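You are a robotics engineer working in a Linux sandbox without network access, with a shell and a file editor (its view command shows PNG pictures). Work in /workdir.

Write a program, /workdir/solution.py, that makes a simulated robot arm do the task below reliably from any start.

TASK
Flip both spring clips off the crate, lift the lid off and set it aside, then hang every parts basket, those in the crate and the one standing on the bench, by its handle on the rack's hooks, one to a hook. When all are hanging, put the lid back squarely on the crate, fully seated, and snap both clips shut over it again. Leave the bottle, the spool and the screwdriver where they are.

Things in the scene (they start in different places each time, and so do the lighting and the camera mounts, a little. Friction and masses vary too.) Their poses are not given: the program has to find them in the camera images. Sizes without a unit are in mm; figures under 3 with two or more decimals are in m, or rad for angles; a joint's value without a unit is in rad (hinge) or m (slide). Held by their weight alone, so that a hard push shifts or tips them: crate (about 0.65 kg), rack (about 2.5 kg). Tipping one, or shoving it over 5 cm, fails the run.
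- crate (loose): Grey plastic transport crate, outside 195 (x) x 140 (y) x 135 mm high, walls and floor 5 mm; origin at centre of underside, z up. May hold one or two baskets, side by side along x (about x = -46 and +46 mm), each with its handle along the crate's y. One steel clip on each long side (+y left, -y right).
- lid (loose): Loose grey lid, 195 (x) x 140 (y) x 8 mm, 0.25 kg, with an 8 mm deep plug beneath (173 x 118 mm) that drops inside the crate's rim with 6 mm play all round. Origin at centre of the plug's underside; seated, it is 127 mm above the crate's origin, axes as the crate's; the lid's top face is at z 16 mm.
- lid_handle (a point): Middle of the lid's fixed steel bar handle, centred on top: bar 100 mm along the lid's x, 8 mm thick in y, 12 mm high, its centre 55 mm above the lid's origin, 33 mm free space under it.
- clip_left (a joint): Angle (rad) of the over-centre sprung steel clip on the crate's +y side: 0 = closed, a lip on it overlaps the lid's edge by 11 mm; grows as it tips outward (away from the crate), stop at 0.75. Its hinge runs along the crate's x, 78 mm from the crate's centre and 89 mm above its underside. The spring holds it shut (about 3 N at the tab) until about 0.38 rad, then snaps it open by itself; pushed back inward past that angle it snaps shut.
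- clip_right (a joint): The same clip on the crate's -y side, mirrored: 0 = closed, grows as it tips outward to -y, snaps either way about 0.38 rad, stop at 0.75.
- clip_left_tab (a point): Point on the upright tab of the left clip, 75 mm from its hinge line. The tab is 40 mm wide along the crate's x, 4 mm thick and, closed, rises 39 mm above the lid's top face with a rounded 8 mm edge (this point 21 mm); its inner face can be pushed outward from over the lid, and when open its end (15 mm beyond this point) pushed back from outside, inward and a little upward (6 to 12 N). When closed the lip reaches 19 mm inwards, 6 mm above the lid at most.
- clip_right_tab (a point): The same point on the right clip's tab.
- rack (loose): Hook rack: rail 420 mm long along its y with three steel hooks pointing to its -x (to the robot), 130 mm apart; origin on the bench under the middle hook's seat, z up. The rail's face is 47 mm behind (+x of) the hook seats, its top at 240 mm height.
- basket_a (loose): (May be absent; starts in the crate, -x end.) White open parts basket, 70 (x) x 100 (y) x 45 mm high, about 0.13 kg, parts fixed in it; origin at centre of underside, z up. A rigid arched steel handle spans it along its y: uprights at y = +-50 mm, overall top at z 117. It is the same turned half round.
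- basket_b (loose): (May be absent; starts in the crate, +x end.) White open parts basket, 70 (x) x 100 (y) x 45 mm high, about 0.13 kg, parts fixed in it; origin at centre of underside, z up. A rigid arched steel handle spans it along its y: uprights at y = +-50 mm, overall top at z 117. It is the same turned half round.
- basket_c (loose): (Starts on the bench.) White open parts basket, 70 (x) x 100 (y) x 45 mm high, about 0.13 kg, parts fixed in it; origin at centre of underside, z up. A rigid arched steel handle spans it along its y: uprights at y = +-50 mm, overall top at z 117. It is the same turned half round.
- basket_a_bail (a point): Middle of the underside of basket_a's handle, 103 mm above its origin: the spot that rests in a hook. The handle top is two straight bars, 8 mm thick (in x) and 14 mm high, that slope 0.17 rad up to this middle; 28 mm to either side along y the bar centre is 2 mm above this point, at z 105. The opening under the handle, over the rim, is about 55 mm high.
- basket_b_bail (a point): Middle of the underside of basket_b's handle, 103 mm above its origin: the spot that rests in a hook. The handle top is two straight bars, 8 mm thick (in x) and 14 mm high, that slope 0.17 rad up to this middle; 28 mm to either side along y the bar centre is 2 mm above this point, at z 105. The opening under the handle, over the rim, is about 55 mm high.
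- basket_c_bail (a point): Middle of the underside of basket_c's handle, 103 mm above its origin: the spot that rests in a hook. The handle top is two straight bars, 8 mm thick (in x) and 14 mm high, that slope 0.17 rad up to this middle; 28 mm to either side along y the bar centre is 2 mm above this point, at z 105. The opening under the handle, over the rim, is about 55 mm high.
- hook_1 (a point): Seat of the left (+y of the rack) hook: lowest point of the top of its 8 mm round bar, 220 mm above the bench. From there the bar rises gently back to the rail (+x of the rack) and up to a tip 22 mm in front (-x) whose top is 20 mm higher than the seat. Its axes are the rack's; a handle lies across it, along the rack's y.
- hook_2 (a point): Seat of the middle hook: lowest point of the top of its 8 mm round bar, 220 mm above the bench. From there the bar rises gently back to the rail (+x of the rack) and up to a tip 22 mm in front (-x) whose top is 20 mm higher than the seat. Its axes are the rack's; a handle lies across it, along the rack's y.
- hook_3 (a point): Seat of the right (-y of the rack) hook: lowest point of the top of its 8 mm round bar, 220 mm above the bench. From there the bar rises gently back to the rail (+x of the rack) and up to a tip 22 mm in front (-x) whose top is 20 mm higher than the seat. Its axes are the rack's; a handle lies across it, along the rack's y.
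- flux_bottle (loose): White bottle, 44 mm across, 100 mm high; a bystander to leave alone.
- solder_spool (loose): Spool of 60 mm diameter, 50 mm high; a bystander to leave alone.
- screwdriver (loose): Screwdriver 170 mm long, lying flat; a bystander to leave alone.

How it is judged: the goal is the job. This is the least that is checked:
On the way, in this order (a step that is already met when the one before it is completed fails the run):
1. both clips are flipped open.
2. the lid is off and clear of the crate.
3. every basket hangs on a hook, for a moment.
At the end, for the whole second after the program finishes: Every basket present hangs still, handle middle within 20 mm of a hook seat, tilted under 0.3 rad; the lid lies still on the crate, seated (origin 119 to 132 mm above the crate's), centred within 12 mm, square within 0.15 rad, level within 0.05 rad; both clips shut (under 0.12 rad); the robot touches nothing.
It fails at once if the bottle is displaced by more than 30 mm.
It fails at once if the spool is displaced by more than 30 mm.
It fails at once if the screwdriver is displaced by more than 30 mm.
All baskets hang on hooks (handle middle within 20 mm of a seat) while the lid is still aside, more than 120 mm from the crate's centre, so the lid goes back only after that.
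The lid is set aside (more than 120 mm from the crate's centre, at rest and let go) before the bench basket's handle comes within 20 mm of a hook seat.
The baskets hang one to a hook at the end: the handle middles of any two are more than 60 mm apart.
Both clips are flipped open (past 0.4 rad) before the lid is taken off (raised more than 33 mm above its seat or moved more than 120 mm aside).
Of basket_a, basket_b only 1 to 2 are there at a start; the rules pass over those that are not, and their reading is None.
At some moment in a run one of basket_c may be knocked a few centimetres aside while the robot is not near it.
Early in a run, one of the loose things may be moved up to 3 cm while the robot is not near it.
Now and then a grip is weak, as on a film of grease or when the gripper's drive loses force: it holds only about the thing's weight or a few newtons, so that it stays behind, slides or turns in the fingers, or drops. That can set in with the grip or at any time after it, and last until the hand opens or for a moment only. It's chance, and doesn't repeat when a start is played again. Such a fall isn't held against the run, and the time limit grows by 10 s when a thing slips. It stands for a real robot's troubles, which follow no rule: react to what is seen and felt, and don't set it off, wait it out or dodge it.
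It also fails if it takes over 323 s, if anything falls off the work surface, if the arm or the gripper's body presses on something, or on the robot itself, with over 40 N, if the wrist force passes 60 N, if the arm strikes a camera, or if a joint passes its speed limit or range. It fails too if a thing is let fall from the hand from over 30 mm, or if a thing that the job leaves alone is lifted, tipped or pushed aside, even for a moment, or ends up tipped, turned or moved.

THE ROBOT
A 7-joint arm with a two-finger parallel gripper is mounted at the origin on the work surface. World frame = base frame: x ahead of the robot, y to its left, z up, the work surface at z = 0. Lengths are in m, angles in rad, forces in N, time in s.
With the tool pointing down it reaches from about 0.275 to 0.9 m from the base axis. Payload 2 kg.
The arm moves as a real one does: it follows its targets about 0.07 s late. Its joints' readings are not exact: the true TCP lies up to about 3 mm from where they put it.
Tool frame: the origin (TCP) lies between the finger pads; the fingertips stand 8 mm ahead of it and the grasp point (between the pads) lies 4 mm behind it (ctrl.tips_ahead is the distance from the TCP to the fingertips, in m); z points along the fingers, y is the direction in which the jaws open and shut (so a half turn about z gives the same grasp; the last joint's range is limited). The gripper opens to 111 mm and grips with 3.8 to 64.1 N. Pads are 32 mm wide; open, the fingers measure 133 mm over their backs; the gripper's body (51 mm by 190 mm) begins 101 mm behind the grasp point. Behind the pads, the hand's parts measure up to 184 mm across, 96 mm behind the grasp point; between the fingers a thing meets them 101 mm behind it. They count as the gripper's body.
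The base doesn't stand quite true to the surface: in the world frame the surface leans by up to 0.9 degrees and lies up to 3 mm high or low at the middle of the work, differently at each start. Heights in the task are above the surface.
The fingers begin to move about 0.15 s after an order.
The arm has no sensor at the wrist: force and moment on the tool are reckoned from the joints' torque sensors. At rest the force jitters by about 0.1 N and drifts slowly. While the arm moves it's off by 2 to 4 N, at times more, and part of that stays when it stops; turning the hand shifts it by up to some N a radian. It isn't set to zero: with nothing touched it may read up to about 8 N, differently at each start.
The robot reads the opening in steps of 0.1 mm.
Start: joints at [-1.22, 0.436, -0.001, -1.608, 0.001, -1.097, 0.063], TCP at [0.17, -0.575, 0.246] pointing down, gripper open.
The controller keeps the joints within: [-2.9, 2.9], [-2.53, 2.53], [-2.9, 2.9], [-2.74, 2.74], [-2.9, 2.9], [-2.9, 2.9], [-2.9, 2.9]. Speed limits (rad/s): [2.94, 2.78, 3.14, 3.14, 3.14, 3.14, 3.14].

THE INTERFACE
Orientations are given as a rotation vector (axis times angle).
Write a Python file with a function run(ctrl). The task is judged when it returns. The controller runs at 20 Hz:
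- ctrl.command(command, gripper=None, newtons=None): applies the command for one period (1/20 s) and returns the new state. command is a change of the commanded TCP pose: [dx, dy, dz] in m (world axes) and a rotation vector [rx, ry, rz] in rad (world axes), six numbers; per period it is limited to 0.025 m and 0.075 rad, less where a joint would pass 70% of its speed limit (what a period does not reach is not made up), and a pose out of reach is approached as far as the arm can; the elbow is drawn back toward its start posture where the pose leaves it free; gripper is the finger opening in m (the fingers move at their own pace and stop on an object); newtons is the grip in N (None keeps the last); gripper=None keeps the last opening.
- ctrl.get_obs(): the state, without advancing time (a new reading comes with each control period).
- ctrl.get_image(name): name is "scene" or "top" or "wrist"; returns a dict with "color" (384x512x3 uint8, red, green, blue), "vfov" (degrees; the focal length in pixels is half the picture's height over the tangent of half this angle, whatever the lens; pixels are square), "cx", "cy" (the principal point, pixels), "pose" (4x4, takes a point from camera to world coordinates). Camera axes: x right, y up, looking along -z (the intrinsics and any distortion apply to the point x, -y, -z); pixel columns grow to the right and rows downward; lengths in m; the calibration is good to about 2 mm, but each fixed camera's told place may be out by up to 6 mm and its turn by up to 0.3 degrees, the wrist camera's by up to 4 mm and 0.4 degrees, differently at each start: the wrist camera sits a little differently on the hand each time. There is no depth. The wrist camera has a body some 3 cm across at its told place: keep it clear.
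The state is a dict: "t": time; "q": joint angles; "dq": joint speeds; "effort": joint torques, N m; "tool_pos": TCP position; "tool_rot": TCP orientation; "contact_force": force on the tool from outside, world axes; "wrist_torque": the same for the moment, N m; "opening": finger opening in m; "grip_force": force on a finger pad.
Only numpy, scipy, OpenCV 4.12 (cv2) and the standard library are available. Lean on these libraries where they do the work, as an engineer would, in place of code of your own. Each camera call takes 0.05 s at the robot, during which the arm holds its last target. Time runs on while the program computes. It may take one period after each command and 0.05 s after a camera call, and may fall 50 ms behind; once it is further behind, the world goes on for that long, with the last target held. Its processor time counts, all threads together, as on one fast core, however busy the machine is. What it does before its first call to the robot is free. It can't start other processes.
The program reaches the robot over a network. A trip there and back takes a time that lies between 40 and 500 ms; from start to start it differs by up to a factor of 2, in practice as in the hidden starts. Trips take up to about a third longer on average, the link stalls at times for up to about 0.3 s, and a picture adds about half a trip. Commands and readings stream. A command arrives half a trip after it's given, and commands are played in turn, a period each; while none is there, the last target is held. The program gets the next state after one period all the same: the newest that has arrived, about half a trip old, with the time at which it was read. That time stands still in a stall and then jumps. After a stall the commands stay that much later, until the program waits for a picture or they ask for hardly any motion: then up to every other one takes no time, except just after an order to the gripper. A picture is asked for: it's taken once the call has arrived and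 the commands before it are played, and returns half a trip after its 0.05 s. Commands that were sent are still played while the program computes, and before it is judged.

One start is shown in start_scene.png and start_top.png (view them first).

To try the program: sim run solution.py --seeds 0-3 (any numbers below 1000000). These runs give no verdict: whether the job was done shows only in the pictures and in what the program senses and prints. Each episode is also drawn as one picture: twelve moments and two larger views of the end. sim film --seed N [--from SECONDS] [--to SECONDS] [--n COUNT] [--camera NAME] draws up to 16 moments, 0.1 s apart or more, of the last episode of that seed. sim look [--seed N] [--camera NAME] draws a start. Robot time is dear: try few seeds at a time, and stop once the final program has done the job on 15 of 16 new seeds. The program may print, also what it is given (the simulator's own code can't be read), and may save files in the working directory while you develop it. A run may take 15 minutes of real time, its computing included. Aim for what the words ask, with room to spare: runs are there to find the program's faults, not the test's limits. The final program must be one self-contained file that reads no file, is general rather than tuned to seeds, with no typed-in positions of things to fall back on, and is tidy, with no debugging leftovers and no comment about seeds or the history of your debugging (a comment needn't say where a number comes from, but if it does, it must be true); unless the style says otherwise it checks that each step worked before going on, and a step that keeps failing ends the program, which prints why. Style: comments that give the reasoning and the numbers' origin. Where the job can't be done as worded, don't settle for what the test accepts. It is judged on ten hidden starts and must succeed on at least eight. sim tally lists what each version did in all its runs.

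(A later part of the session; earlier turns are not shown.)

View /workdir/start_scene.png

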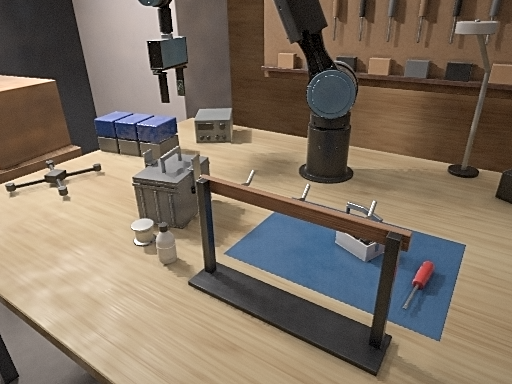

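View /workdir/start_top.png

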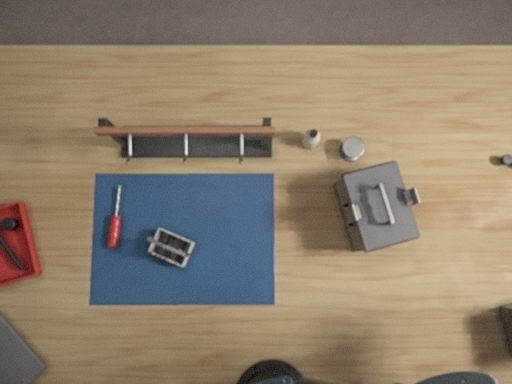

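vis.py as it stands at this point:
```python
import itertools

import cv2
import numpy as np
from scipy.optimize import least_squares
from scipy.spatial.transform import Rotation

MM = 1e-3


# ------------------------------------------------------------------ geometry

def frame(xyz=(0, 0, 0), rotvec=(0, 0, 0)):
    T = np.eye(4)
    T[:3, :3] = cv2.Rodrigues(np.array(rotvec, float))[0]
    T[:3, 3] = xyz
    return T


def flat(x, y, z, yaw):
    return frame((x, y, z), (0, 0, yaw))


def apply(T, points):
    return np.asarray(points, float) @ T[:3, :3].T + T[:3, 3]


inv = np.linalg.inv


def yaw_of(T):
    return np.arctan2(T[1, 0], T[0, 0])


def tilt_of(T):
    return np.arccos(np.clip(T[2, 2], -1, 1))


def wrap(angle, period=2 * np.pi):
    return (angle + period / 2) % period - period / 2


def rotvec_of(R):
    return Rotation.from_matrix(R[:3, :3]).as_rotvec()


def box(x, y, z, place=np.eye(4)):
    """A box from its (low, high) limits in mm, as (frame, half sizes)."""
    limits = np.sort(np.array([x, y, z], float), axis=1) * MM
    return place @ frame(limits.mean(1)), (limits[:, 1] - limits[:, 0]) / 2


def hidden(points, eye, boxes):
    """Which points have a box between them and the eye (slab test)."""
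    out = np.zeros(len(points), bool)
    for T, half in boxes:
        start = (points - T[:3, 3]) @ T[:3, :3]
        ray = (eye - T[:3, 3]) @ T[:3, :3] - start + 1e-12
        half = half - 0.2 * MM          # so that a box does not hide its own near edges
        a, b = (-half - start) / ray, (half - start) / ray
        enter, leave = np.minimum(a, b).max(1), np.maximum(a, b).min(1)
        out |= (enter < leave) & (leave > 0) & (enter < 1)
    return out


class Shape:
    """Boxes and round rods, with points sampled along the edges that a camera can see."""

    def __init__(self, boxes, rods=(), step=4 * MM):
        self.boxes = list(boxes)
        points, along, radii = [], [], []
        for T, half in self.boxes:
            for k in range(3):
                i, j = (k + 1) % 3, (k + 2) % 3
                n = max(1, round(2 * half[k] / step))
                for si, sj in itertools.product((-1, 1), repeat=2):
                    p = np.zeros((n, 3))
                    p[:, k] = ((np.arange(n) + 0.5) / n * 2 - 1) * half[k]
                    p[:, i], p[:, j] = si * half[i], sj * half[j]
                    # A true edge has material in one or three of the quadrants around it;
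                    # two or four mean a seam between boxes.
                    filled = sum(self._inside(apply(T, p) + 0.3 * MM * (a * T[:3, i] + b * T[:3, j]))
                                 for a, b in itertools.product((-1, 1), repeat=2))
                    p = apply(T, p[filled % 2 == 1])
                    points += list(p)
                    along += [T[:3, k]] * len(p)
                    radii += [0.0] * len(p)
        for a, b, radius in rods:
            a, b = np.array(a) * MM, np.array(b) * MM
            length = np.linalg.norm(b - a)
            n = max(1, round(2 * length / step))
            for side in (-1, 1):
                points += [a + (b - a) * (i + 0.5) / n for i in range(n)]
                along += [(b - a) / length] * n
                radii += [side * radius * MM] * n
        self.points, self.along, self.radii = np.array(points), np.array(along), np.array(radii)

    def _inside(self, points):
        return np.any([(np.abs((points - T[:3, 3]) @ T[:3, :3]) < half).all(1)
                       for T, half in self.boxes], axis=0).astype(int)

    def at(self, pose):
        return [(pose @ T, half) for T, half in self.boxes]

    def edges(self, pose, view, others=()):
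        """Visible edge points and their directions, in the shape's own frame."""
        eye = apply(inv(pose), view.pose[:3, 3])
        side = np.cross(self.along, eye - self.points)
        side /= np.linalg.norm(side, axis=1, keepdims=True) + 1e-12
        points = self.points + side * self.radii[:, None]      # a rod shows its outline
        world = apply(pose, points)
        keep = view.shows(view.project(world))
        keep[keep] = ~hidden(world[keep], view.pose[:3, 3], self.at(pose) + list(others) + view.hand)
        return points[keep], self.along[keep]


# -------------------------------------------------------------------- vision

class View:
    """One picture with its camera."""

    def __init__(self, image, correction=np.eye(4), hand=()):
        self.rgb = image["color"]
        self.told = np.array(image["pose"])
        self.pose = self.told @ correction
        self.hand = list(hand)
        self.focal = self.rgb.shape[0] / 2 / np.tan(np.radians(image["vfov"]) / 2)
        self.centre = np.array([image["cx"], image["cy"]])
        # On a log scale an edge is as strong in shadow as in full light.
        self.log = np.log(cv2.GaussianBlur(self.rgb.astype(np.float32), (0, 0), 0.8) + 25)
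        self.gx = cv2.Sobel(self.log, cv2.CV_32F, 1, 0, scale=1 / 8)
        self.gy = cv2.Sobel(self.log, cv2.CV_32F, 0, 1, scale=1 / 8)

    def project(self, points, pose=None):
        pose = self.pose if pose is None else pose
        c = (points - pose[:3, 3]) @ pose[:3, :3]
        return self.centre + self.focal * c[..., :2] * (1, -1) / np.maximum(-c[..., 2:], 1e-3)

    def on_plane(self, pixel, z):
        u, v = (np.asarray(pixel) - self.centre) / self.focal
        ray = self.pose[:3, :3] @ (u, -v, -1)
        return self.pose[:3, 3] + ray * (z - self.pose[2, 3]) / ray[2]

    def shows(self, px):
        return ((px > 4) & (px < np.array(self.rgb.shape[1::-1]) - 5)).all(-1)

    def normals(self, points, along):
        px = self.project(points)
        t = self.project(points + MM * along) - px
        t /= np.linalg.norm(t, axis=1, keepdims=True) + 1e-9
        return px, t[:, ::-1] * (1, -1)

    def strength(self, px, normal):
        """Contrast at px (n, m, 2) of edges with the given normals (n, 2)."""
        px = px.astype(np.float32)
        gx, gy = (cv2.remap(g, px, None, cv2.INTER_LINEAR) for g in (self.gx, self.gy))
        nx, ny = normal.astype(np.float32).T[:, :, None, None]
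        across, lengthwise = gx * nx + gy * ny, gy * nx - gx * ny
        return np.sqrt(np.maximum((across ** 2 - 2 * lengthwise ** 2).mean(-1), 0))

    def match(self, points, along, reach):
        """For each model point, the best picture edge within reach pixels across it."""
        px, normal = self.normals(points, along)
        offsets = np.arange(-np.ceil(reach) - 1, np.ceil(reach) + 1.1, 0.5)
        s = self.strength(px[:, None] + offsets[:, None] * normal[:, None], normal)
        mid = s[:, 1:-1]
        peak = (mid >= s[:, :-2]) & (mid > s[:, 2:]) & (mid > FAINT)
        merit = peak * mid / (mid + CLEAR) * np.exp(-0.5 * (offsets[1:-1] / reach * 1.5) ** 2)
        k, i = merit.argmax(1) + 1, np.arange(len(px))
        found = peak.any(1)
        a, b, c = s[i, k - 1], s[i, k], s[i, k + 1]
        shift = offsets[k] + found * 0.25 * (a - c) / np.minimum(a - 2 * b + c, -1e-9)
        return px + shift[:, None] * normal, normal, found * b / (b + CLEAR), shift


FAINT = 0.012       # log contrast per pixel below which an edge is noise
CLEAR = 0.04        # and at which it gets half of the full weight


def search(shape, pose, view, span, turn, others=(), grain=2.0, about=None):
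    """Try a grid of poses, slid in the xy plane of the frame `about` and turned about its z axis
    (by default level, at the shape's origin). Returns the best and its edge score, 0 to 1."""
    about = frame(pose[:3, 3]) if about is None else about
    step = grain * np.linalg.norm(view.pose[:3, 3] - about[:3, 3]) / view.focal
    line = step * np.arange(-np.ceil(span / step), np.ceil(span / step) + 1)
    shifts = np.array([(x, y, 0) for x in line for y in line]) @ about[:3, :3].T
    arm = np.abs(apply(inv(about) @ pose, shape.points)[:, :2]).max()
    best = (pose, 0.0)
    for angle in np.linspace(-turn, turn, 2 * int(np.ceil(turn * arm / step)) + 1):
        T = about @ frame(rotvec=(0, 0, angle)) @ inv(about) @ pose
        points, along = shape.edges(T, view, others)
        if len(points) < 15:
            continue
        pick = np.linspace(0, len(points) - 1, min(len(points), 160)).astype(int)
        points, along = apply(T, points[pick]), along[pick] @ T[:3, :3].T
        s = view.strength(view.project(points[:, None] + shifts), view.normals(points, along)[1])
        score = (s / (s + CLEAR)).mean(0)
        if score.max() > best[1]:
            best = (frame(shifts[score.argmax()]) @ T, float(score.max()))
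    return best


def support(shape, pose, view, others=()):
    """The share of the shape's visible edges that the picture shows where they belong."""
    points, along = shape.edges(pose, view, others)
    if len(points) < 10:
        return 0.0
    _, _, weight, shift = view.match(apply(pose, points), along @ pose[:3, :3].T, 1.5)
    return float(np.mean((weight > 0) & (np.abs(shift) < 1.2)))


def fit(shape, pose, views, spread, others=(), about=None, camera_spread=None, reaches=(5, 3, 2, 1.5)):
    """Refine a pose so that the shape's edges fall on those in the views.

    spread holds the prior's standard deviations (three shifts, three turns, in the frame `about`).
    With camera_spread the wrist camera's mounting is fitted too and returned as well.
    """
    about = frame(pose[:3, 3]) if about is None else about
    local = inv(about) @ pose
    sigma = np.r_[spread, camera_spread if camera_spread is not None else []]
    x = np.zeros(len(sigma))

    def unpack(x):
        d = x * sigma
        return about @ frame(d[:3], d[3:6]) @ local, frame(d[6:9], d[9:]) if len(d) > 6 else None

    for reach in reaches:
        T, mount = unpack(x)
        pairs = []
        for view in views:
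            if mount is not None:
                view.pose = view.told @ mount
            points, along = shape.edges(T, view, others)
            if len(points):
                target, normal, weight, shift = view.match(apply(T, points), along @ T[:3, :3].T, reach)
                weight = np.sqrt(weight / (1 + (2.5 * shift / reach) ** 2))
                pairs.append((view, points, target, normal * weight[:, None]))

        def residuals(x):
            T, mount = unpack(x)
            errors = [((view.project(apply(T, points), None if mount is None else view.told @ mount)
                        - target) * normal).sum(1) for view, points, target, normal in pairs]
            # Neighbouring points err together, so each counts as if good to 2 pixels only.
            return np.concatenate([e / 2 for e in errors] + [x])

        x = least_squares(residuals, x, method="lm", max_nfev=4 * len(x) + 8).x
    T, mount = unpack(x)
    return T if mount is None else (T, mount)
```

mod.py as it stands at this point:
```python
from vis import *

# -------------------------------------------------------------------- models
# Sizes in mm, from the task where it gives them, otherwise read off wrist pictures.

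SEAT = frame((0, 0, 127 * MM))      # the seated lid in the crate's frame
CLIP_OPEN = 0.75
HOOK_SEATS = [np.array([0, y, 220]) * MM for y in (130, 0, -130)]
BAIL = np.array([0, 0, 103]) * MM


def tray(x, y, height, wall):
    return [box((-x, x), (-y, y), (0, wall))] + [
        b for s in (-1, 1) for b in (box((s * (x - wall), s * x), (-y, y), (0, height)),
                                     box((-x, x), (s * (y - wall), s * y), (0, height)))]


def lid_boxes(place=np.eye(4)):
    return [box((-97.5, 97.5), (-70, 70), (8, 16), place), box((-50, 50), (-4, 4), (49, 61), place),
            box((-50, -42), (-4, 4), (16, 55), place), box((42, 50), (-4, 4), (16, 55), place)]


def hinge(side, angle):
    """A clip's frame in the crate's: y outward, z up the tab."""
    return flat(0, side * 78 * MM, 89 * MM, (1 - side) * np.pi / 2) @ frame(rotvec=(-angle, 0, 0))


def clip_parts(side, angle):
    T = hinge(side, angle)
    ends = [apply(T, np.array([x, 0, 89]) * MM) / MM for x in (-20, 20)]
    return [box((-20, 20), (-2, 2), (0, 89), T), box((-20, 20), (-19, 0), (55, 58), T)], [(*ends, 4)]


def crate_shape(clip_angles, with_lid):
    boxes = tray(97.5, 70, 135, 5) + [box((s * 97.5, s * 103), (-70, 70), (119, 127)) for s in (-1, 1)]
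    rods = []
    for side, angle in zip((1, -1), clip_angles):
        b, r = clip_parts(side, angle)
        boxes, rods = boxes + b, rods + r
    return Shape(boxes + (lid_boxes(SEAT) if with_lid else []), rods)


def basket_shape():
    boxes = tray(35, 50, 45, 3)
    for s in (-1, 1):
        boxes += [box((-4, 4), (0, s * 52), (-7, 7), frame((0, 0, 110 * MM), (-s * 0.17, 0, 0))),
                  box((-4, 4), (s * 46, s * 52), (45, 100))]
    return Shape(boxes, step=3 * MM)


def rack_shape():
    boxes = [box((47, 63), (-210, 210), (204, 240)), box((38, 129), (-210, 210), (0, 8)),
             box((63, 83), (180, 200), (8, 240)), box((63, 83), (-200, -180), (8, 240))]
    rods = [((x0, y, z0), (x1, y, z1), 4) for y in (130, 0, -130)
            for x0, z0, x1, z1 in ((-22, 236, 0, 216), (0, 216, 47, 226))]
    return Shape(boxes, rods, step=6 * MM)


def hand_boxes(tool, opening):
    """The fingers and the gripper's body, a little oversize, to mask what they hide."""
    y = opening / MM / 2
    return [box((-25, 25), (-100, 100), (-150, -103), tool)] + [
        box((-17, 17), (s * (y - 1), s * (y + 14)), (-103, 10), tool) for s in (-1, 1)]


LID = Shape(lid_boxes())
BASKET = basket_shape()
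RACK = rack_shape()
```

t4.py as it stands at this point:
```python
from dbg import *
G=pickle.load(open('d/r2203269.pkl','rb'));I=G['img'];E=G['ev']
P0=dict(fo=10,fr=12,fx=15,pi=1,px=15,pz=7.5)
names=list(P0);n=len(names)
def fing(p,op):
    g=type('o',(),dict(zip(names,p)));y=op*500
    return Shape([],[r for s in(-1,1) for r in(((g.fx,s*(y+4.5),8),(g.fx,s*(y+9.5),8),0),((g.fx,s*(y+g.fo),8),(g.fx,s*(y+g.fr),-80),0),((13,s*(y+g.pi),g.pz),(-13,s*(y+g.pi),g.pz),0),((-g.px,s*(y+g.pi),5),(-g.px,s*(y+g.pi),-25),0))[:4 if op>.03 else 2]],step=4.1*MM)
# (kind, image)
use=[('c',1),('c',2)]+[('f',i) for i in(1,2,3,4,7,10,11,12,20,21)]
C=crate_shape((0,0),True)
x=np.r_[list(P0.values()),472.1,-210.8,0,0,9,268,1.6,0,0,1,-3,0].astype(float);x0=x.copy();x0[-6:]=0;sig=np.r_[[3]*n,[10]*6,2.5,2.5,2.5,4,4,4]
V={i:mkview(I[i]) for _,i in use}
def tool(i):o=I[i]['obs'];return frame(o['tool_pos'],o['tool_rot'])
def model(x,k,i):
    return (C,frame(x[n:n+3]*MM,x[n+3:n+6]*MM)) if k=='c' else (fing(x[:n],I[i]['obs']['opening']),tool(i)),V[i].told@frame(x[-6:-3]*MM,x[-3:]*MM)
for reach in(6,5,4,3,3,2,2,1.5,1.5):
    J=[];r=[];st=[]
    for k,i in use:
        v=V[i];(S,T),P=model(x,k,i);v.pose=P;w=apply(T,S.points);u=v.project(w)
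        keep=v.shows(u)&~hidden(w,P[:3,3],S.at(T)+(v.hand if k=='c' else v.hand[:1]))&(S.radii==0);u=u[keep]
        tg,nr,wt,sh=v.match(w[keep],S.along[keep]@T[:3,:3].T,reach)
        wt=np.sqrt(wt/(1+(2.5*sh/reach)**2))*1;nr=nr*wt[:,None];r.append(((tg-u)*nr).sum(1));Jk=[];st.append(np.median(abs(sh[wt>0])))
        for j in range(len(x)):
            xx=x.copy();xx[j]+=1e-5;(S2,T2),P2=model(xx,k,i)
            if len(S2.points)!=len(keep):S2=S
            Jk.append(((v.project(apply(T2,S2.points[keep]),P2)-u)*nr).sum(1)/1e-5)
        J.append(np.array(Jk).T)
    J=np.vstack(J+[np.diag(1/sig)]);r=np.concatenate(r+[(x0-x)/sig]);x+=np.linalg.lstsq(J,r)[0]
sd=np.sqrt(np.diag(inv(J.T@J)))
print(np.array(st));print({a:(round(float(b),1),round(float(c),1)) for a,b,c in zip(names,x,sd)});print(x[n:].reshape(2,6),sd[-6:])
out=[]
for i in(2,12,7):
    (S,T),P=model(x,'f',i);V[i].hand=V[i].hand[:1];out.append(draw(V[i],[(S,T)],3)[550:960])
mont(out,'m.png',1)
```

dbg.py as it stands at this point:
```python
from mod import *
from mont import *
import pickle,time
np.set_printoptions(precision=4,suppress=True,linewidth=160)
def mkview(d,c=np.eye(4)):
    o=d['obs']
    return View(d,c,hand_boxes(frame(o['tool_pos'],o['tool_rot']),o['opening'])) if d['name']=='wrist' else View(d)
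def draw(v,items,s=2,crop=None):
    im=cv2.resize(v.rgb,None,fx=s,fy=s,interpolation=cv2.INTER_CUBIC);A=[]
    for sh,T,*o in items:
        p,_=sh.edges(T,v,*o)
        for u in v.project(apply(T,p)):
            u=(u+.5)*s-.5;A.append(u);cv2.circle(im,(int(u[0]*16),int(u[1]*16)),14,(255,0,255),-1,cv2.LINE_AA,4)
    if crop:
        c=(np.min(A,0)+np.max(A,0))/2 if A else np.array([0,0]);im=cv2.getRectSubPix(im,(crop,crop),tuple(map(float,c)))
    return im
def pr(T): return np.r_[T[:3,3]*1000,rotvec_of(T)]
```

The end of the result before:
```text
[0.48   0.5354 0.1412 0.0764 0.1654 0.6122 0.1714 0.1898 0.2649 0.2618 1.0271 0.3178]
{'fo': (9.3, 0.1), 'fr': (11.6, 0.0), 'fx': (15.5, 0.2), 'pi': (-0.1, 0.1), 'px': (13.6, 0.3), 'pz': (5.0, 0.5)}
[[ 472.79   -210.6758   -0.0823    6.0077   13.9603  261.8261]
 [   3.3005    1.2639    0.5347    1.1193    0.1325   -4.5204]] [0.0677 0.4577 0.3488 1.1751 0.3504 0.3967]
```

```bash
cd /workdir; python3 - <<'E'
s=open('vis.py').read()
a=s.index("def search(");b=s.index("def support(")
s=s[:a]+'''def scan(shape, pose, view, about, shifts, angles, others=()):
    """Turn a shape about the z axis of the frame `about` and slide it in that frame's xy plane.
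    Returns the best (pose, edge score from 0 to 1) for each angle, the best of all first."""
    shifts = np.array(list(shifts)) @ about[:3, :2].T
    found = [(pose, 0.0)]
    for angle in angles:
        T = about @ frame(rotvec=(0, 0, angle)) @ inv(about) @ pose
        points, along = shape.edges(T, view, others)
        if len(points) < 15:
            continue
        pick = np.linspace(0, len(points) - 1, min(len(points), 160)).astype(int)
        points, along = apply(T, points[pick]), along[pick] @ T[:3, :3].T
        s = view.strength(view.project(points[:, None] + shifts), view.normals(points, along)[1])
        score = (s / (s + CLEAR)).mean(0)
        found.append((frame(shifts[score.argmax()]) @ T, float(score.max())))
    return sorted(found, key=lambda f: -f[1])


def search(shape, pose, view, span, turn, others=(), grain=2.0):
    """The best of a scan over the bench, within span and turn of pose, in steps of grain pixels."""
    step = grain * np.linalg.norm(view.pose[:3, 3] - pose[:3, 3]) / view.focal
    line = step * np.arange(-np.ceil(span / step), np.ceil(span / step) + 1)
    turns = int(np.ceil(turn * np.abs(shape.points[:, :2]).max() / step))
    return scan(shape, pose, view, frame(pose[:3, 3]), itertools.product(line, line),
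                np.linspace(-turn, turn, 2 * turns + 1), others)[0]


'''+s[b:]
s=s.replace("about=None, camera_spread=None, reaches=(5, 3, 2, 1.5)):","about=None, reaches=(5, 3, 2, 1.5), fingers=None):")
s=s.replace("    With camera_spread the wrist camera's mounting is fitted too and returned as well.","    Given the fingers' shape, whose place is known, the wrist camera's mounting is fitted and returned too.")
s=s.replace("camera_spread if camera_spread is not None else []]","[2.5 * MM] * 3 + [0.004] * 3 if fingers else []]")
a=s.index("        for view in views:\n            if mount");b=s.index("            # Neighbouring")
s=s[:a]+'''        for view in views:
            if fingers:
                view.pose = view.told @ mount
                pairs.append(pair(view, view.tool, fingers.points, fingers.along, reach) + (view.tool,))
            points, along = shape.edges(T, view, others)
            if len(points):
                pairs.append(pair(view, T, points, along, reach) + (None,))

        def residuals(x):
            T, mount = unpack(x)
            errors = [((view.project(apply(T if known is None else known, points),
                                     view.told @ mount if fingers else view.pose) - target) * normal).sum(1)
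                      for view, points, target, normal, known in pairs]
'''+s[b:]
s=s.replace("    for reach in reaches:\n","""    def pair(view, T, points, along, reach):
        target, normal, weight, shift = view.match(apply(T, points), along @ T[:3, :3].T, reach)
        weight = weight / (1 + (2.5 * shift / reach) ** 2)      # far matches are often wrong ones
        return view, points, target, normal * np.sqrt(weight)[:, None]

    for reach in reaches:
""")
s=s.replace("correction=np.eye(4), hand=()):","correction=np.eye(4), tool=None, hand=()):").replace("self.hand = list(hand)","self.tool, self.hand = tool, list(hand)")
open('vis.py','w').write(s)
s=open('mod.py').read()
s=s.replace("LID = Shape(",'''def open_fingers():
    """The lines of the wide-open fingers that stand out against whatever is behind them."""
    lines = [((15.5, 60, 8), (15.5, 65, 8)), ((15.5, 64.8, 8), (15.5, 67.1, -80)),
             ((13, 55.4, 5), (-13, 55.4, 5)), ((-13.6, 55.4, 5), (-13.6, 55.4, -25))]
    return Shape([], [(*np.multiply(line, (1, s, 1)), 0) for line in lines for s in (-1, 1)])


LID = Shape(''')
open('mod.py','w').write(s)
E
sed -i "s/View(d,c,hand_boxes/View(d,c,frame(o['tool_pos'],o['tool_rot']),hand_boxes/" dbg.py
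cat > t5.py <<'E'
from dbg import *
G=pickle.load(open('d/r2203269.pkl','rb'));I=G['img'];E=G['ev']
ST=[0.01, 0.01, 0.004, 0.008, 0.008, 0.05]
C=crate_shape((0,0),True)
T,M=fit(C,flat(.4712,-.2078,0,.269),[mkview(I[1]),mkview(I[2])],ST,fingers=open_fingers(),reaches=(12,8,5,3,2,1.5));print(pr(T),pr(M))
def down(xyz,yaw): return frame(xyz,(0,0,yaw))@frame(rotvec=(np.pi,0,0))
BG=down((0,-.03,.097),np.pi/2);LG=down((0,0,.048),0)
out=[]
for i,S,g in [(7,LID,LG),(34,LID,LG)]+[(i,BASKET,BG) for i in(13,14,15,16,17,21,22,23,27,28,29)]:
    v=mkview(I[i],M);tool=v.tool;pads=tool@frame(rotvec=(np.pi/2,0,0));t=time.time();sp=[.004,.004,.001,.01,.01,.05]
    c=scan(S,tool@inv(g),v,pads,itertools.product(np.arange(-15,15.1,1.25)*MM,np.arange(-3,22,3)*MM),np.arange(-.56,.57,.02))
    R=[]
    for p,sc in [(tool@inv(g),0)]+c[:4]:
        f=fit(S,p,[v],sp,about=pads,reaches=(3,2,1.5));R.append((support(S,f,v),sc,f))
    print(i,round(time.time()-t,2),I[i]['obs']['grip_force'])
    for a,sc,f in R: print('    %.2f %.2f'%(a,sc),pr(inv(tool)@f@g))
    f=max(R,key=lambda r:r[0])[2]
    if S is BASKET:
        r=fit(RACK,flat(.604,.179,0,.11),[v],ST,S.at(f));print('   rack',pr(r),support(RACK,r,v,S.at(f)));out.append(draw(v,[(S,f),(RACK,r,S.at(f))],1.3))
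mont(out,'m.png',3)
E
python3 t5.py
```

View /workdir/m.png

```text
[ 473.637  -211.3565   -0.104     0.0002    0.008     0.2674] [ 2.4719  1.1383  0.2413  0.0013 -0.0029 -0.0014]
7 0.33 49.99490261077881
    0.90 0.00 [ 1.1659 -0.1474  0.0415  0.0042 -0.012  -0.0005]
    0.91 0.51 [ 1.2981 -0.1742 -0.0002  0.0037 -0.0146 -0.0003]
    0.90 0.46 [ 1.3955 -0.1937  0.0214  0.0037 -0.0123  0.    ]
    0.89 0.43 [ 1.1633 -0.1572  0.0683  0.0043 -0.0094  0.0004]
    0.89 0.43 [ 1.4561 -0.2403 -0.0367  0.003  -0.0164  0.0006]
34 0.35 49.998266100883484
    0.89 0.00 [ 0.6291 -0.3079 -0.1006  0.0031 -0.0116 -0.0013]
    0.88 0.53 [ 0.7622 -0.2862 -0.1632  0.0035 -0.0141 -0.0011]
    0.89 0.52 [ 0.6291 -0.3079 -0.1006  0.0031 -0.0116 -0.0013]
    0.86 0.48 [ 1.0576 -0.3177 -0.0724  0.003  -0.0079 -0.0017]
    0.88 0.47 [ 0.7773 -0.2917 -0.1839  0.0034 -0.0149 -0.0011]
13 0.42 34.386963844299316
    0.46 0.00 [ 0.8636 -0.2125  0.9112 -0.002  -0.041   0.005 ]
    0.83 0.49 [-2.4762 -0.4051  2.8293  0.0028 -0.265  -0.0009]
    0.84 0.49 [-1.5154 -0.3922  2.6651  0.0026 -0.279  -0.0009]
    0.80 0.48 [-1.3388 -0.4117  2.9908  0.0026 -0.2822 -0.0007]
    0.79 0.47 [ 0.1843 -0.3687  2.0312  0.002  -0.3028 -0.0018]
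   rack [604.9861 182.125   -0.7252   0.0054   0.0016   0.1145] 0.7774798927613941
14 0.39 50.00010073184967
    0.39 0.00 [ 0.4825 -0.1459  2.7078 -0.0067 -0.0095  0.0027]
    0.81 0.53 [-3.6138 -0.2672  3.022   0.001  -0.3093 -0.0013]
    0.83 0.53 [-9.8192 -0.3259  5.5424  0.0017 -0.2196  0.    ]
    0.86 0.52 [-7.4267 -0.3102  4.833   0.0016 -0.2555  0.0001]
    0.83 0.51 [-8.6099 -0.3353  5.1293  0.0014 -0.2379  0.0002]
   rack [606.3886 182.3781  -2.4431   0.0045  -0.0061   0.1024] 0.6333333333333333
15 0.43 49.999932646751404
    0.38 0.00 [ 0.3834 -0.1926  2.6193 -0.0085 -0.0001  0.0028]
    0.87 0.51 [-1.8888 -0.2398  3.2432  0.0021 -0.33   -0.0023]
    0.83 0.51 [-3.5139 -0.2767  3.5341  0.0018 -0.307  -0.0017]
    0.77 0.51 [-9.5007 -0.272   8.5727  0.0053 -0.2227 -0.    ]
    0.84 0.51 [-5.0659 -0.3119  4.058   0.0018 -0.2851 -0.0006]
   rack [606.3561 182.4145  -2.4244   0.0046  -0.0052   0.1025] 0.616600790513834
16 0.43 50.00043869018555
    0.37 0.00 [ 0.6055 -0.166   2.1797 -0.0061 -0.0047  0.0014]
    0.80 0.51 [-9.5029 -0.3512  8.5209  0.0055 -0.2207 -0.0001]
    0.83 0.51 [-3.4298 -0.3477  4.1429  0.0027 -0.3069 -0.0017]
    0.73 0.50 [-13.7668  -0.0473  12.5387   0.0047  -0.154   -0.0045]
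    0.83 0.50 [-4.9347 -0.4065  3.8846  0.0016 -0.2848 -0.0005]
   rack [606.741  182.3608  -2.414    0.0045  -0.0059   0.1034] 0.6897810218978102
17 0.42 49.99994337558746
    0.39 0.00 [ 0.5674 -0.2065  1.5358 -0.0006 -0.0124  0.0002]
    0.58 0.48 [-14.3324   0.3191  13.7827  -0.0011  -0.1462  -0.0107]
    0.59 0.47 [-11.2922   0.2612  13.4045  -0.0032  -0.1956  -0.0087]
    0.72 0.46 [-12.4179  -0.4846   9.8585   0.0032  -0.1744  -0.0004]
    0.63 0.46 [-15.1994   0.4187  20.0651  -0.0083  -0.138   -0.0054]
   rack [604.5586 180.334   -1.1111   0.0024   0.0002   0.1066] 0.6931216931216931
21 0.41 49.99569833278656
    0.79 0.00 [ 0.4352 -0.4785  0.0913  0.0017  0.0042 -0.0019]
    0.71 0.51 [ 2.0262  0.3877 23.1624 -0.0031 -0.0113 -0.0033]
    0.67 0.51 [-2.3052  0.3219 23.6666 -0.004   0.059  -0.0029]
    0.68 0.51 [-1.3716  0.3105 23.774  -0.0038  0.0483 -0.0013]
    0.71 0.50 [ 2.1779  0.4035 23.2656 -0.0027 -0.0141 -0.0038]
   rack [603.7547 180.9933  -0.0935   0.0016  -0.0004   0.1104] 0.7463556851311953
22 0.45 49.995657205581665
    0.80 0.00 [ 0.1421 -0.4664  0.612   0.0003  0.0043 -0.0021]
    0.78 0.51 [ 1.0814 -0.4024  3.33    0.0067 -0.0129 -0.0011]
    0.84 0.51 [ 0.2697 -0.407   3.408   0.0064  0.0034 -0.0017]
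    0.77 0.49 [ 1.286  -0.3273  1.3246  0.0047 -0.018  -0.0015]
    0.66 0.49 [-1.1811  0.2957 23.7396 -0.0042  0.0394  0.0018]
   rack [604.7574 179.815   -1.9152  -0.0013   0.0015   0.1089] 0.7870036101083032
23 0.41 49.9956750869751
    0.77 0.00 [ 0.0602 -0.5911  1.8566  0.0064  0.0077 -0.0012]
    0.74 0.54 [-1.7242  0.2712 14.0356 -0.0135  0.0455 -0.0019]
    0.76 0.53 [-1.2348  0.3248 14.2118 -0.0129  0.039  -0.0009]
    0.56 0.53 [12.4302 -0.5033 -0.1374  0.0003 -0.1959  0.0058]
    0.62 0.52 [15.4503  0.1934 20.0388 -0.0038 -0.2283 -0.0063]
   rack [604.4341 179.2759  -1.5381   0.0003   0.0009   0.1097] 0.5357142857142857
27 0.43 50.00020980834961
    0.63 0.00 [ 0.1789 -0.1788 -1.0307  0.001  -0.008  -0.0012]
    0.75 0.51 [-5.1999 -0.2746  1.6828  0.0026  0.0152  0.0027]
    0.75 0.51 [ 0.308  -0.0987 -3.9401  0.0001 -0.0844 -0.0017]
    0.74 0.50 [ 3.6572 -0.078  -0.1879  0.0057 -0.1365 -0.0049]
    0.74 0.49 [-3.5877  0.4182 15.5617 -0.0067 -0.0115 -0.0048]
   rack [604.5136 180.2559  -3.4018   0.0024   0.0007   0.1123] 0.7238372093023255
28 0.38 49.99979317188263
    0.64 0.00 [ 0.6011 -0.0493 -0.9693  0.0006 -0.0146 -0.0018]
    0.71 0.49 [ 0.0402 -0.112   0.5704  0.0026 -0.0675 -0.0011]
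    0.77 0.48 [-2.1099 -0.4208  9.0188  0.0082 -0.0274  0.0013]
    0.74 0.48 [-5.1784 -0.3242  1.917   0.0001  0.0234  0.0038]
    0.75 0.48 [ 0.6015  0.0143 -3.5653 -0.0005 -0.0787 -0.0017]
   rack [604.4386 179.9868  -2.6979   0.0022   0.0002   0.1106] 0.7874251497005988
29 0.45 50.0004780292511
    0.53 0.00 [ 0.3192 -0.2326 -0.936  -0.0004 -0.0195  0.0015]
    0.82 0.51 [-0.2791 -0.0623  3.2189  0.0096 -0.0609 -0.0011]
    0.75 0.50 [-5.0318 -0.3953  8.7518  0.0047  0.0241 -0.0014]
    0.74 0.49 [ 2.7543 -0.2071  1.8411  0.0076 -0.1124  0.0001]
    0.72 0.49 [ 0.8971 -0.4328  3.7863  0.0034 -0.0818 -0.0001]
   rack [604.3751 178.9715  -0.2255  -0.0019   0.0019   0.1034] 0.6985645933014354
```

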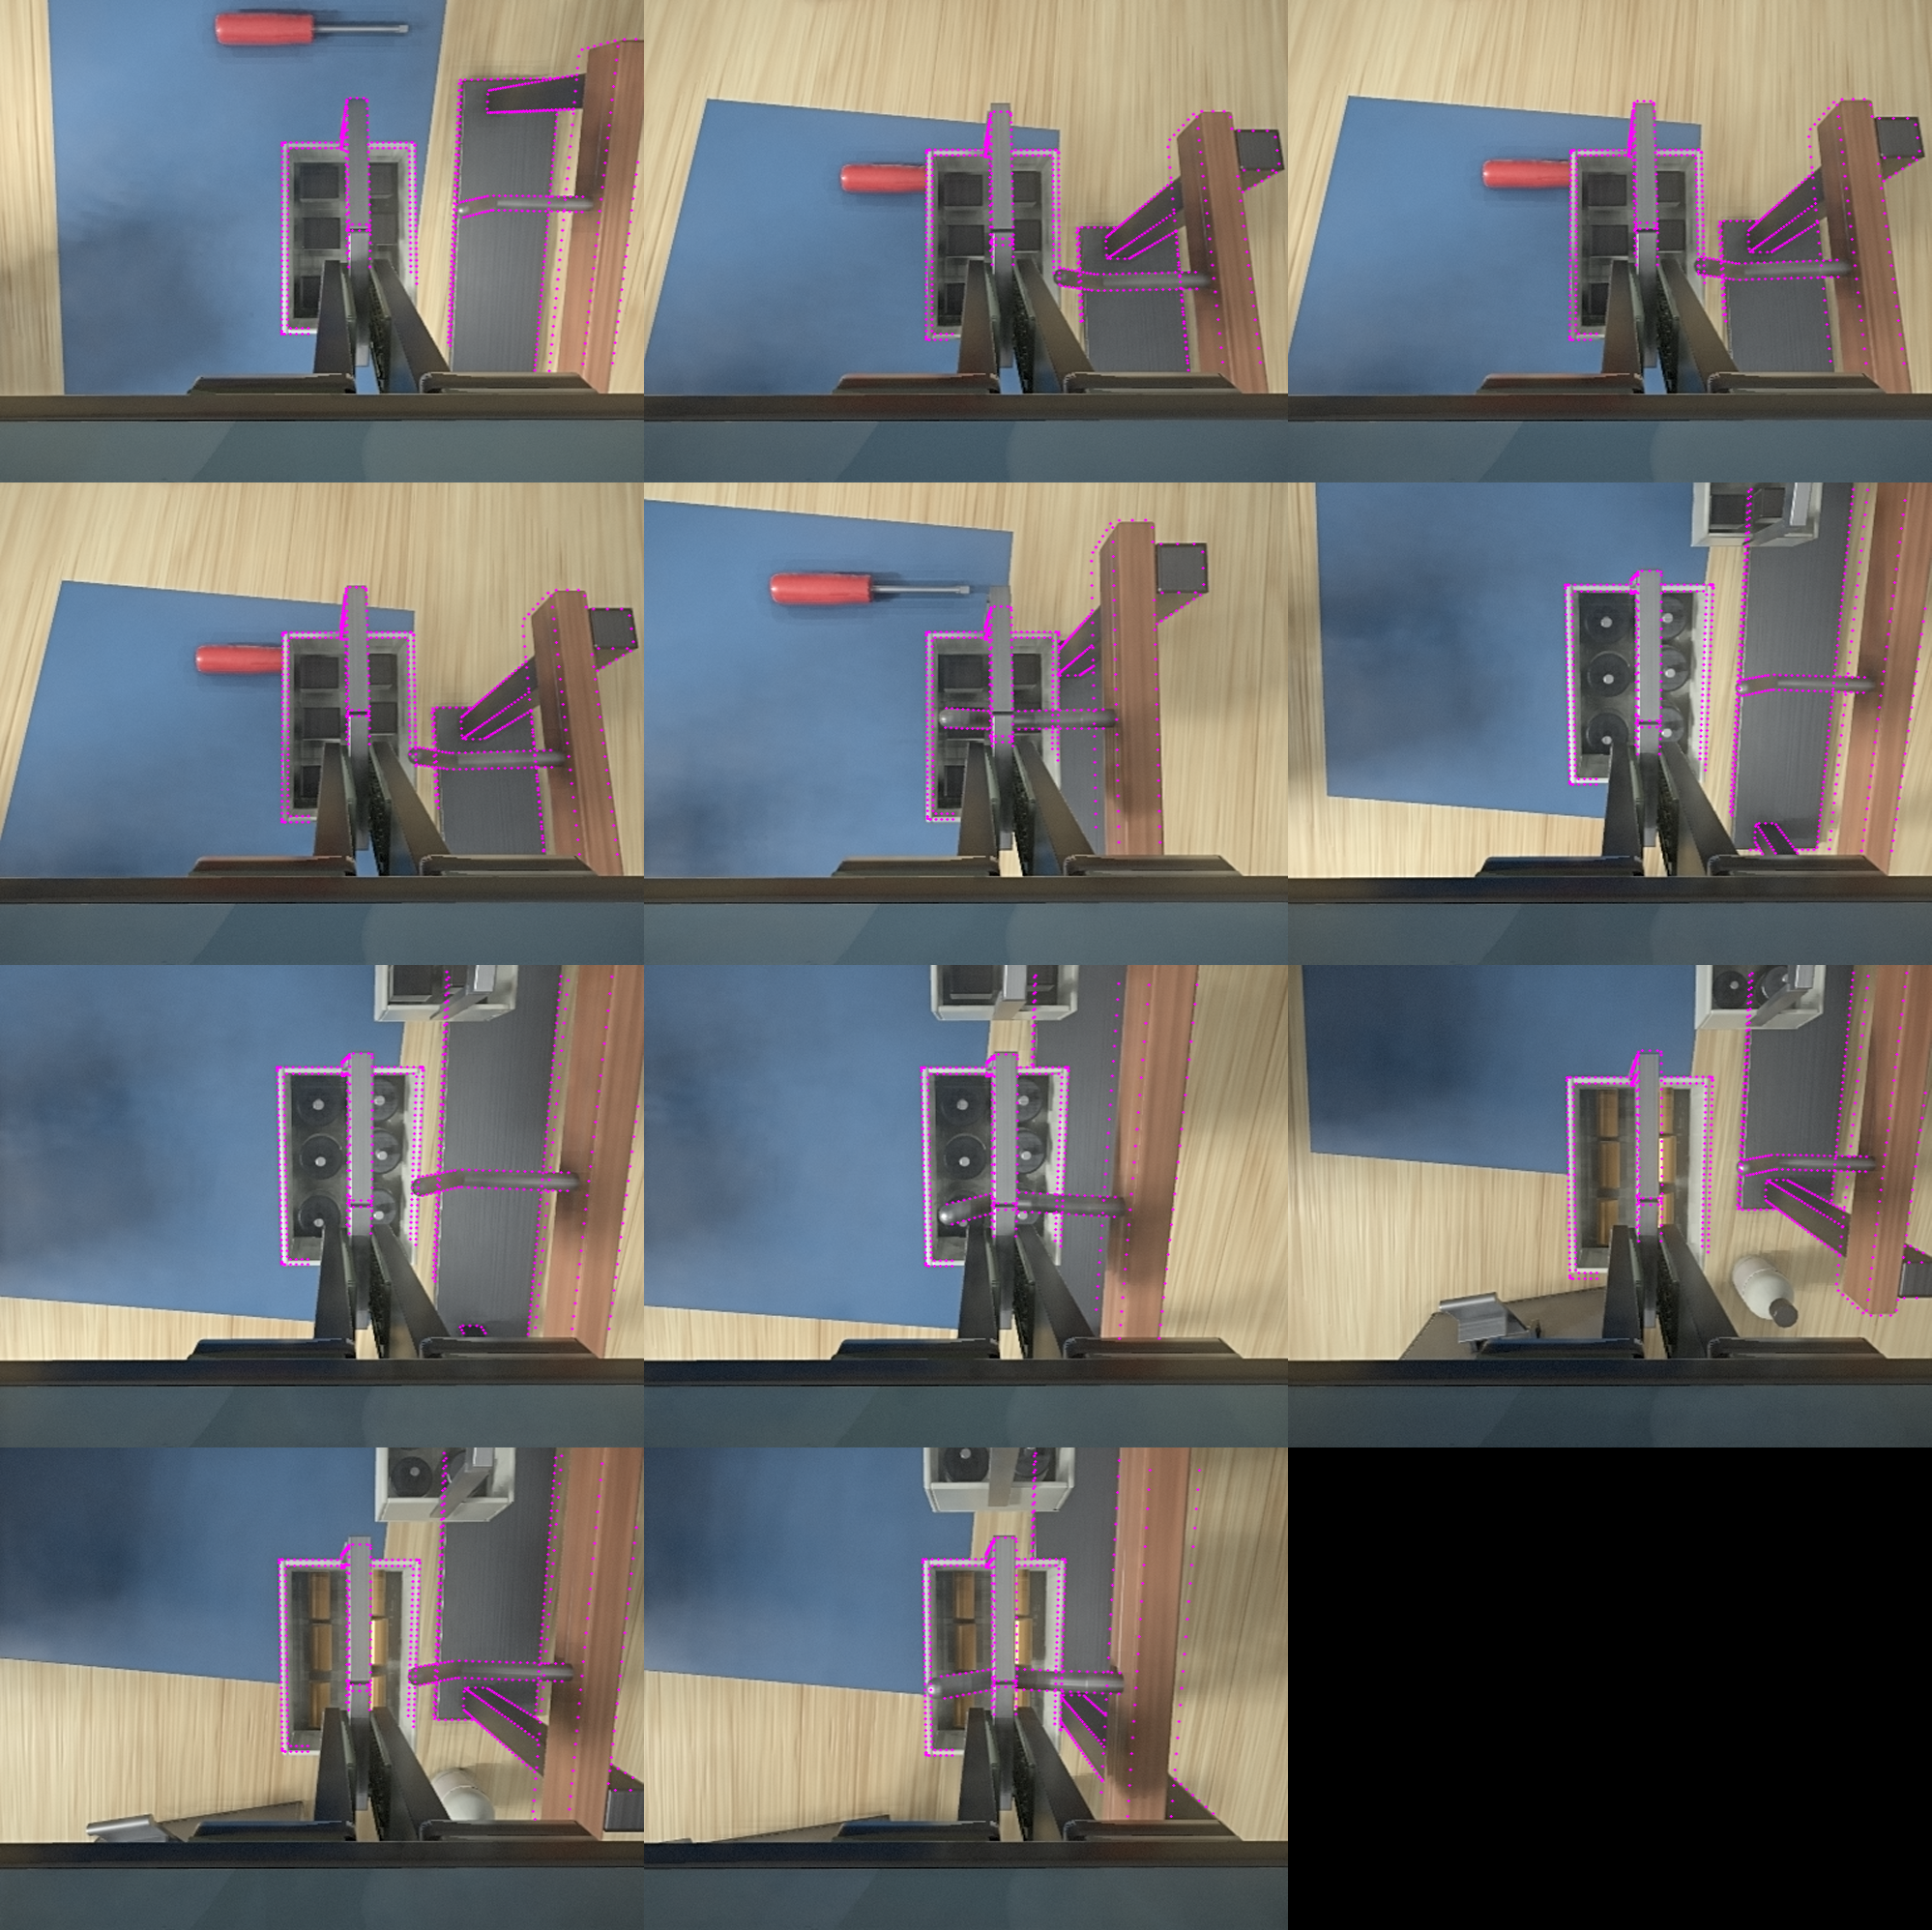

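```bash
cd /workdir; python3 - <<'E'
s=open('vis.py').read()
s=s.replace('''"""Boxes and round rods, with points sampled along the edges that a camera can see."""

    def __init__(self, boxes, rods=(), step=4 * MM):
        self.boxes = list(boxes)''','''"""Boxes and round rods, with points sampled along their edges.

    `white` holds points on any narrow face that is lighter than what lies to either side.
    """

    def __init__(self, boxes, rods=(), step=4 * MM, white=None):
        self.boxes, self.white = list(boxes), white''')
s=s.replace('''        world = apply(pose, points)
        keep = view.shows(view.project(world))
        keep[keep] = ~hidden(world[keep], view.pose[:3, 3], self.at(pose) + list(others) + view.hand)
        return points[keep], self.along[keep]
''','''        keep = view.sees(apply(pose, points), self.at(pose) + list(others))
        return points[keep], self.along[keep]

    def whiteness(self, pose, view, others=(), shifts=np.zeros((1, 3))):
        """For each shift, how well the white faces fall on light lines of the picture, 0 to 1."""
        if self.white is not None:
            points = apply(pose, self.white)
            points = points[view.sees(points, self.at(pose) + list(others))]
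            if len(points) > 8:
                px = view.project(points[:, None] + shifts).astype(np.float32)
                return cv2.remap(view.ridge, px, None, cv2.INTER_LINEAR).mean(0)
        return np.zeros(len(shifts))
''')
s=s.replace('''    def shows(self, px):
        return ((px > 4) & (px < np.array(self.rgb.shape[1::-1]) - 5)).all(-1)
''','''    def sees(self, points, boxes):
        px = self.project(points)
        keep = ((px > 4) & (px < np.array(self.rgb.shape[1::-1]) - 5)).all(-1)
        keep[keep] = ~hidden(points[keep], self.pose[:3, 3], boxes + self.hand)
        return keep
''')
s=s.replace('''0, 1, scale=1 / 8)
''','''0, 1, scale=1 / 8)
        # White lines up to 10 pixels wide: white is bright even in its darkest colour channel.
        ridge = cv2.morphologyEx(self.log.min(2), cv2.MORPH_TOPHAT, np.ones((11, 11), np.uint8))
        self.ridge = ridge / (ridge + 0.3)
''')
s=s.replace("score = (s / (s + CLEAR)).mean(0)","score = (s / (s + CLEAR)).mean(0) + shape.whiteness(T, view, others, shifts)").replace("(pose, edge score from 0 to 1)","(pose, score)")
open('vis.py','w').write(s)
s=open('mod.py').read()
s=s.replace("    return Shape(boxes, step=3 * MM)","""    rim = [p for s in (-1, 1) for u in np.linspace(-1, 1, 15)
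           for p in ((s * 33.5, u * 48.5, 45), (u * 33.5, s * 48.5, 45))]
    return Shape(boxes, step=3 * MM, white=np.array(rim) * MM)""")
s=s.replace("(204, 240)","(210, 240)")
open('mod.py','w').write(s)
s=open('t5.py').read()
s=s.replace("R.append((support(S,f,v),sc,f))","R.append((support(S,f,v)+S.whiteness(f,v)[0],sc,f))").replace("c[:4]","c[:3]").replace("pads=tool@frame(rotvec=(np.pi/2,0,0))","pads=tool@frame((0,0,-.008),(np.pi/2,0,0))")
open('t5.py','w').write(s)
E
python3 t5.py
cat > t6.py <<'E'
from dbg import *
G=pickle.load(open('d/r2203269.pkl','rb'));I=G['img'];D,L=pickle.load(open('d/p1.pkl','rb'))
M=frame(np.array([2.47,1.14,.24])*MM,[.0013,-.0029,-.0014])
V=[mkview(d,M) for d in [I[i] for i in(13,14,17,18,21,22,24,27,28,30)]+D[15:19]]
P0=dict(r0=47,r1=63,rz=210,b0=38,b1=129,by=210,bz=8,p1=83,py0=180,py1=200,pz=240,hz=226)
names=list(P0);n=len(names)
def sh(p):
    g=type('o',(),dict(zip(names,p)))
    return Shape([box((g.r0,g.r1),(-210,210),(g.rz,240)),box((g.b0,g.b1),(-g.by,g.by),(0,g.bz))]+[box((g.r1,g.p1),(s*g.py0,s*g.py1),(g.bz,g.pz)) for s in(-1,1)],[((x0,y,z0),(x1,y,z1),4) for y in(130,0,-130) for x0,z0,x1,z1 in((-22,236,0,216),(0,216,47,g.hz))],6.07*MM)
x=np.r_[list(P0.values()),604,180,0,0,0,110,np.zeros(3*len(V))].astype(float);x0=x.copy();sig=np.r_[.1,[4]*(n-1),[10]*6,[.7]*(3*len(V))]
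def pj(x,S,k):
    T=frame(x[n:n+3]*MM+x[n+6+3*k:n+9+3*k]*MM,x[n+3:n+6]*MM);v=V[k];eye=apply(inv(T),v.pose[:3,3]);sd=np.cross(S.along,eye-S.points);sd/=np.linalg.norm(sd,axis=1,keepdims=True);return apply(T,S.points+sd*S.radii[:,None]),T
for reach in(6,5,4,3,3,2,2,1.5,1.5):
    S=sh(x[:n]);Sp=[sh(x[:n]+1e-5*e) for e in np.eye(n)];J=[];r=[]
    for k,v in enumerate(V):
        w,T=pj(x,S,k);keep=v.sees(w,S.at(T));u=v.project(w[keep]);tg,nr,wt,s_=v.match(w[keep],S.along[keep]@T[:3,:3].T,reach)
        nr=nr*np.sqrt(wt/(1+(2.5*s_/reach)**2))[:,None];r.append(((tg-u)*nr).sum(1))
        J.append(np.array([((v.project(pj(x+1e-5*np.eye(len(x))[j],Sp[j] if j<n and len(Sp[j].points)==len(keep) else S,k)[0][keep])-u)*nr).sum(1)/1e-5 for j in range(len(x))]).T)
    x+=np.linalg.lstsq(np.vstack(J+[np.diag(1/sig)]),np.concatenate(r+[(x0-x)/sig]))[0]
print(dict(zip(names,x.round(1).tolist())),x[n:n+6])
E
python3 t6.py
```

```text
[ 473.637  -211.3565   -0.104     0.0002    0.008     0.2674] [ 2.4719  1.1383  0.2413  0.0013 -0.0029 -0.0014]
7 0.3 49.99490261077881
    0.90 0.00 [ 1.1639 -0.1488  0.0406  0.0041 -0.012  -0.0005]
    0.90 0.49 [ 1.2805 -0.1746  0.0034  0.0037 -0.0144 -0.0003]
    0.90 0.46 [ 1.393  -0.1946  0.0216  0.0037 -0.0123  0.0001]
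    0.90 0.46 [ 1.3887 -0.1995 -0.0509  0.0032 -0.0166 -0.0002]
34 0.3 49.998266100883484
    0.89 0.00 [ 0.6257 -0.3068 -0.1004  0.0032 -0.0115 -0.0013]
    0.88 0.54 [ 0.7514 -0.2919 -0.161   0.0035 -0.014  -0.0011]
    0.89 0.52 [ 0.6257 -0.3068 -0.1004  0.0032 -0.0115 -0.0013]
    0.88 0.49 [ 0.836  -0.2837 -0.1932  0.0036 -0.0158 -0.0008]
13 0.48 34.386963844299316
    0.67 0.00 [ 0.7967 -0.1971  0.9291 -0.0018 -0.04    0.0051]
    1.34 1.00 [-2.7858 -0.4227  3.3891  0.0032 -0.2612 -0.0006]
    1.32 0.99 [-4.1128 -0.4478  3.8476  0.0036 -0.2419 -0.0001]
    1.37 0.99 [-1.961  -0.4148  2.9817  0.0028 -0.2727 -0.0009]
   rack [605.413  182.3248  -1.3743   0.0058   0.0034   0.1134] 0.7882037533512064
14 0.43 50.00010073184967
    0.59 0.00 [ 0.3414 -0.1312  2.7394 -0.0065 -0.0064  0.0023]
    1.34 1.02 [ 2.4096 -0.1959  1.6432  0.0009 -0.3918 -0.0038]
    1.36 1.02 [-2.0926 -0.2179  2.835   0.0016 -0.3311 -0.0021]
    1.39 1.01 [-2.092  -0.223   3.4823  0.0022 -0.332  -0.0024]
   rack [605.448  182.4993  -2.1006   0.0058  -0.0118   0.0966] 0.6383763837638377
15 0.45 49.999932646751404
    0.60 0.00 [ 0.359  -0.1689  2.6655 -0.0083  0.      0.0024]
    1.33 1.02 [ 2.3486 -0.2412  1.9017  0.0012 -0.387  -0.0032]
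    1.38 1.01 [-2.0502 -0.239   3.8065  0.0026 -0.3283 -0.0023]
    1.38 1.00 [-2.173  -0.2349  3.8162  0.0026 -0.3266 -0.0023]
   rack [605.961  182.4722  -1.9488   0.0055  -0.0102   0.0994] 0.6258992805755396
16 0.44 50.00043869018555
    0.60 0.00 [ 0.4072 -0.1642  2.2296 -0.0063 -0.0008  0.0009]
    1.35 0.99 [-2.227  -0.3221  3.9565  0.003  -0.3242 -0.0019]
    1.34 0.99 [ 2.3311 -0.2992  1.9225  0.0019 -0.3851 -0.0031]
    1.36 0.99 [-1.9566 -0.3123  3.8772  0.003  -0.3281 -0.0022]
   rack [605.368  182.4582  -2.0592   0.0058  -0.0109   0.0961] 0.6117216117216118
17 0.45 49.99994337558746
    0.67 0.00 [ 0.5612 -0.2028  1.5508 -0.0005 -0.0123  0.0002]
    1.09 0.89 [ 9.6949 -0.5449  1.8717 -0.0005 -0.48   -0.0021]
    1.22 0.89 [ 1.9299 -0.5232  1.9263  0.0011 -0.3808 -0.0031]
    1.26 0.89 [-1.9129 -0.596   3.7131  0.002  -0.3298 -0.0011]
   rack [604.726  180.4588  -1.3665   0.0028   0.0002   0.1071] 0.7282051282051282
21 0.44 49.99569833278656
    1.34 0.00 [ 0.4428 -0.4771  0.0861  0.0017  0.0041 -0.0019]
    1.16 1.00 [ 6.6601 -0.4622  1.128   0.0032 -0.1035  0.0038]
    1.36 1.00 [ 1.6277 -0.3968  2.0296  0.007  -0.0178 -0.0022]
    1.43 1.00 [ 0.5846 -0.5109  2.9992  0.0063  0.0029 -0.0016]
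   rack [605.1979 180.4004  -2.4647  -0.0006   0.0017   0.107 ] 0.7965116279069767
22 0.46 49.995657205581665
    1.35 0.00 [ 0.1421 -0.4662  0.6219  0.0003  0.0042 -0.0021]
    1.33 1.02 [ 1.164  -0.3455  2.4707  0.0066 -0.0171 -0.0018]
    1.31 1.00 [ 1.4977 -0.3611  2.3505  0.0066 -0.0234 -0.0012]
    1.40 1.00 [ 0.3293 -0.4203  2.9209  0.0057 -0.0014 -0.0022]
   rack [604.4757 179.9429  -1.4438  -0.0008   0.0008   0.1095] 0.7978339350180506
23 0.43 49.9956750869751
    1.32 0.00 [ 0.0604 -0.5916  1.8599  0.0064  0.0077 -0.0012]
    1.09 0.99 [11.2441 -0.5262 -0.0804 -0.0001 -0.1783  0.0067]
    1.07 0.99 [12.6329 -0.4163 -0.3734  0.0016 -0.1976  0.004 ]
    1.18 0.98 [ 5.158  -0.6382  1.3078  0.0027 -0.0815  0.0037]
   rack [604.9128 178.7743  -3.2744  -0.0006   0.003    0.1069] 0.6428571428571429
27 0.42 50.00020980834961
    0.85 0.00 [ 0.1798 -0.1805 -1.026   0.001  -0.008  -0.0011]
    1.12 0.93 [11.374  -0.1978 -1.2149  0.0036 -0.2514 -0.003 ]
    1.10 0.91 [10.1986 -0.2096 -0.8495  0.0038 -0.2347 -0.0025]
    1.29 0.91 [ 0.1026 -0.4137  4.7823  0.008  -0.0813 -0.0003]
   rack [605.093  180.4629  -3.0201   0.002    0.0064   0.1075] 0.7188405797101449
28 0.43 49.99979317188263
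    0.88 0.00 [ 0.5993 -0.0497 -0.9615  0.0006 -0.0146 -0.0018]
    1.18 0.93 [ 8.5536 -0.3209  0.9957  0.0012 -0.2012 -0.002 ]
    1.27 0.92 [ 1.7451 -0.3293  4.5102  0.0066 -0.096  -0.002 ]
    1.28 0.92 [-0.399  -0.3647  6.5833  0.008  -0.0595  0.0001]
   rack [604.7072 179.8396  -3.1068   0.0015   0.001    0.1099] 0.7767857142857143
29 0.45 50.0004780292511
    0.78 0.00 [ 0.3159 -0.2307 -0.9079 -0.0004 -0.0193  0.0015]
    1.21 0.94 [ 1.0793 -0.3957  3.7156  0.004  -0.0847 -0.0002]
    1.21 0.94 [ 0.7634 -0.3144  3.8272  0.0058 -0.0795  0.0002]
    1.13 0.94 [ 9.1994 -0.3428  1.4405  0.0031 -0.2113 -0.0004]
   rack [603.8341 179.4287   0.2648   0.0003   0.0011   0.104 ] 0.6635071090047393
{'r0': 47.0, 'r1': 62.3, 'rz': 212.0, 'b0': 38.7, 'b1': 131.1, 'by': 211.3, 'bz': 5.4, 'p1': 82.3, 'py0': 180.6, 'py1': 199.2, 'pz': 241.5, 'hz': 229.1} [604.2227 180.4769  -2.0052   2.0691   7.6386 111.6824]
```

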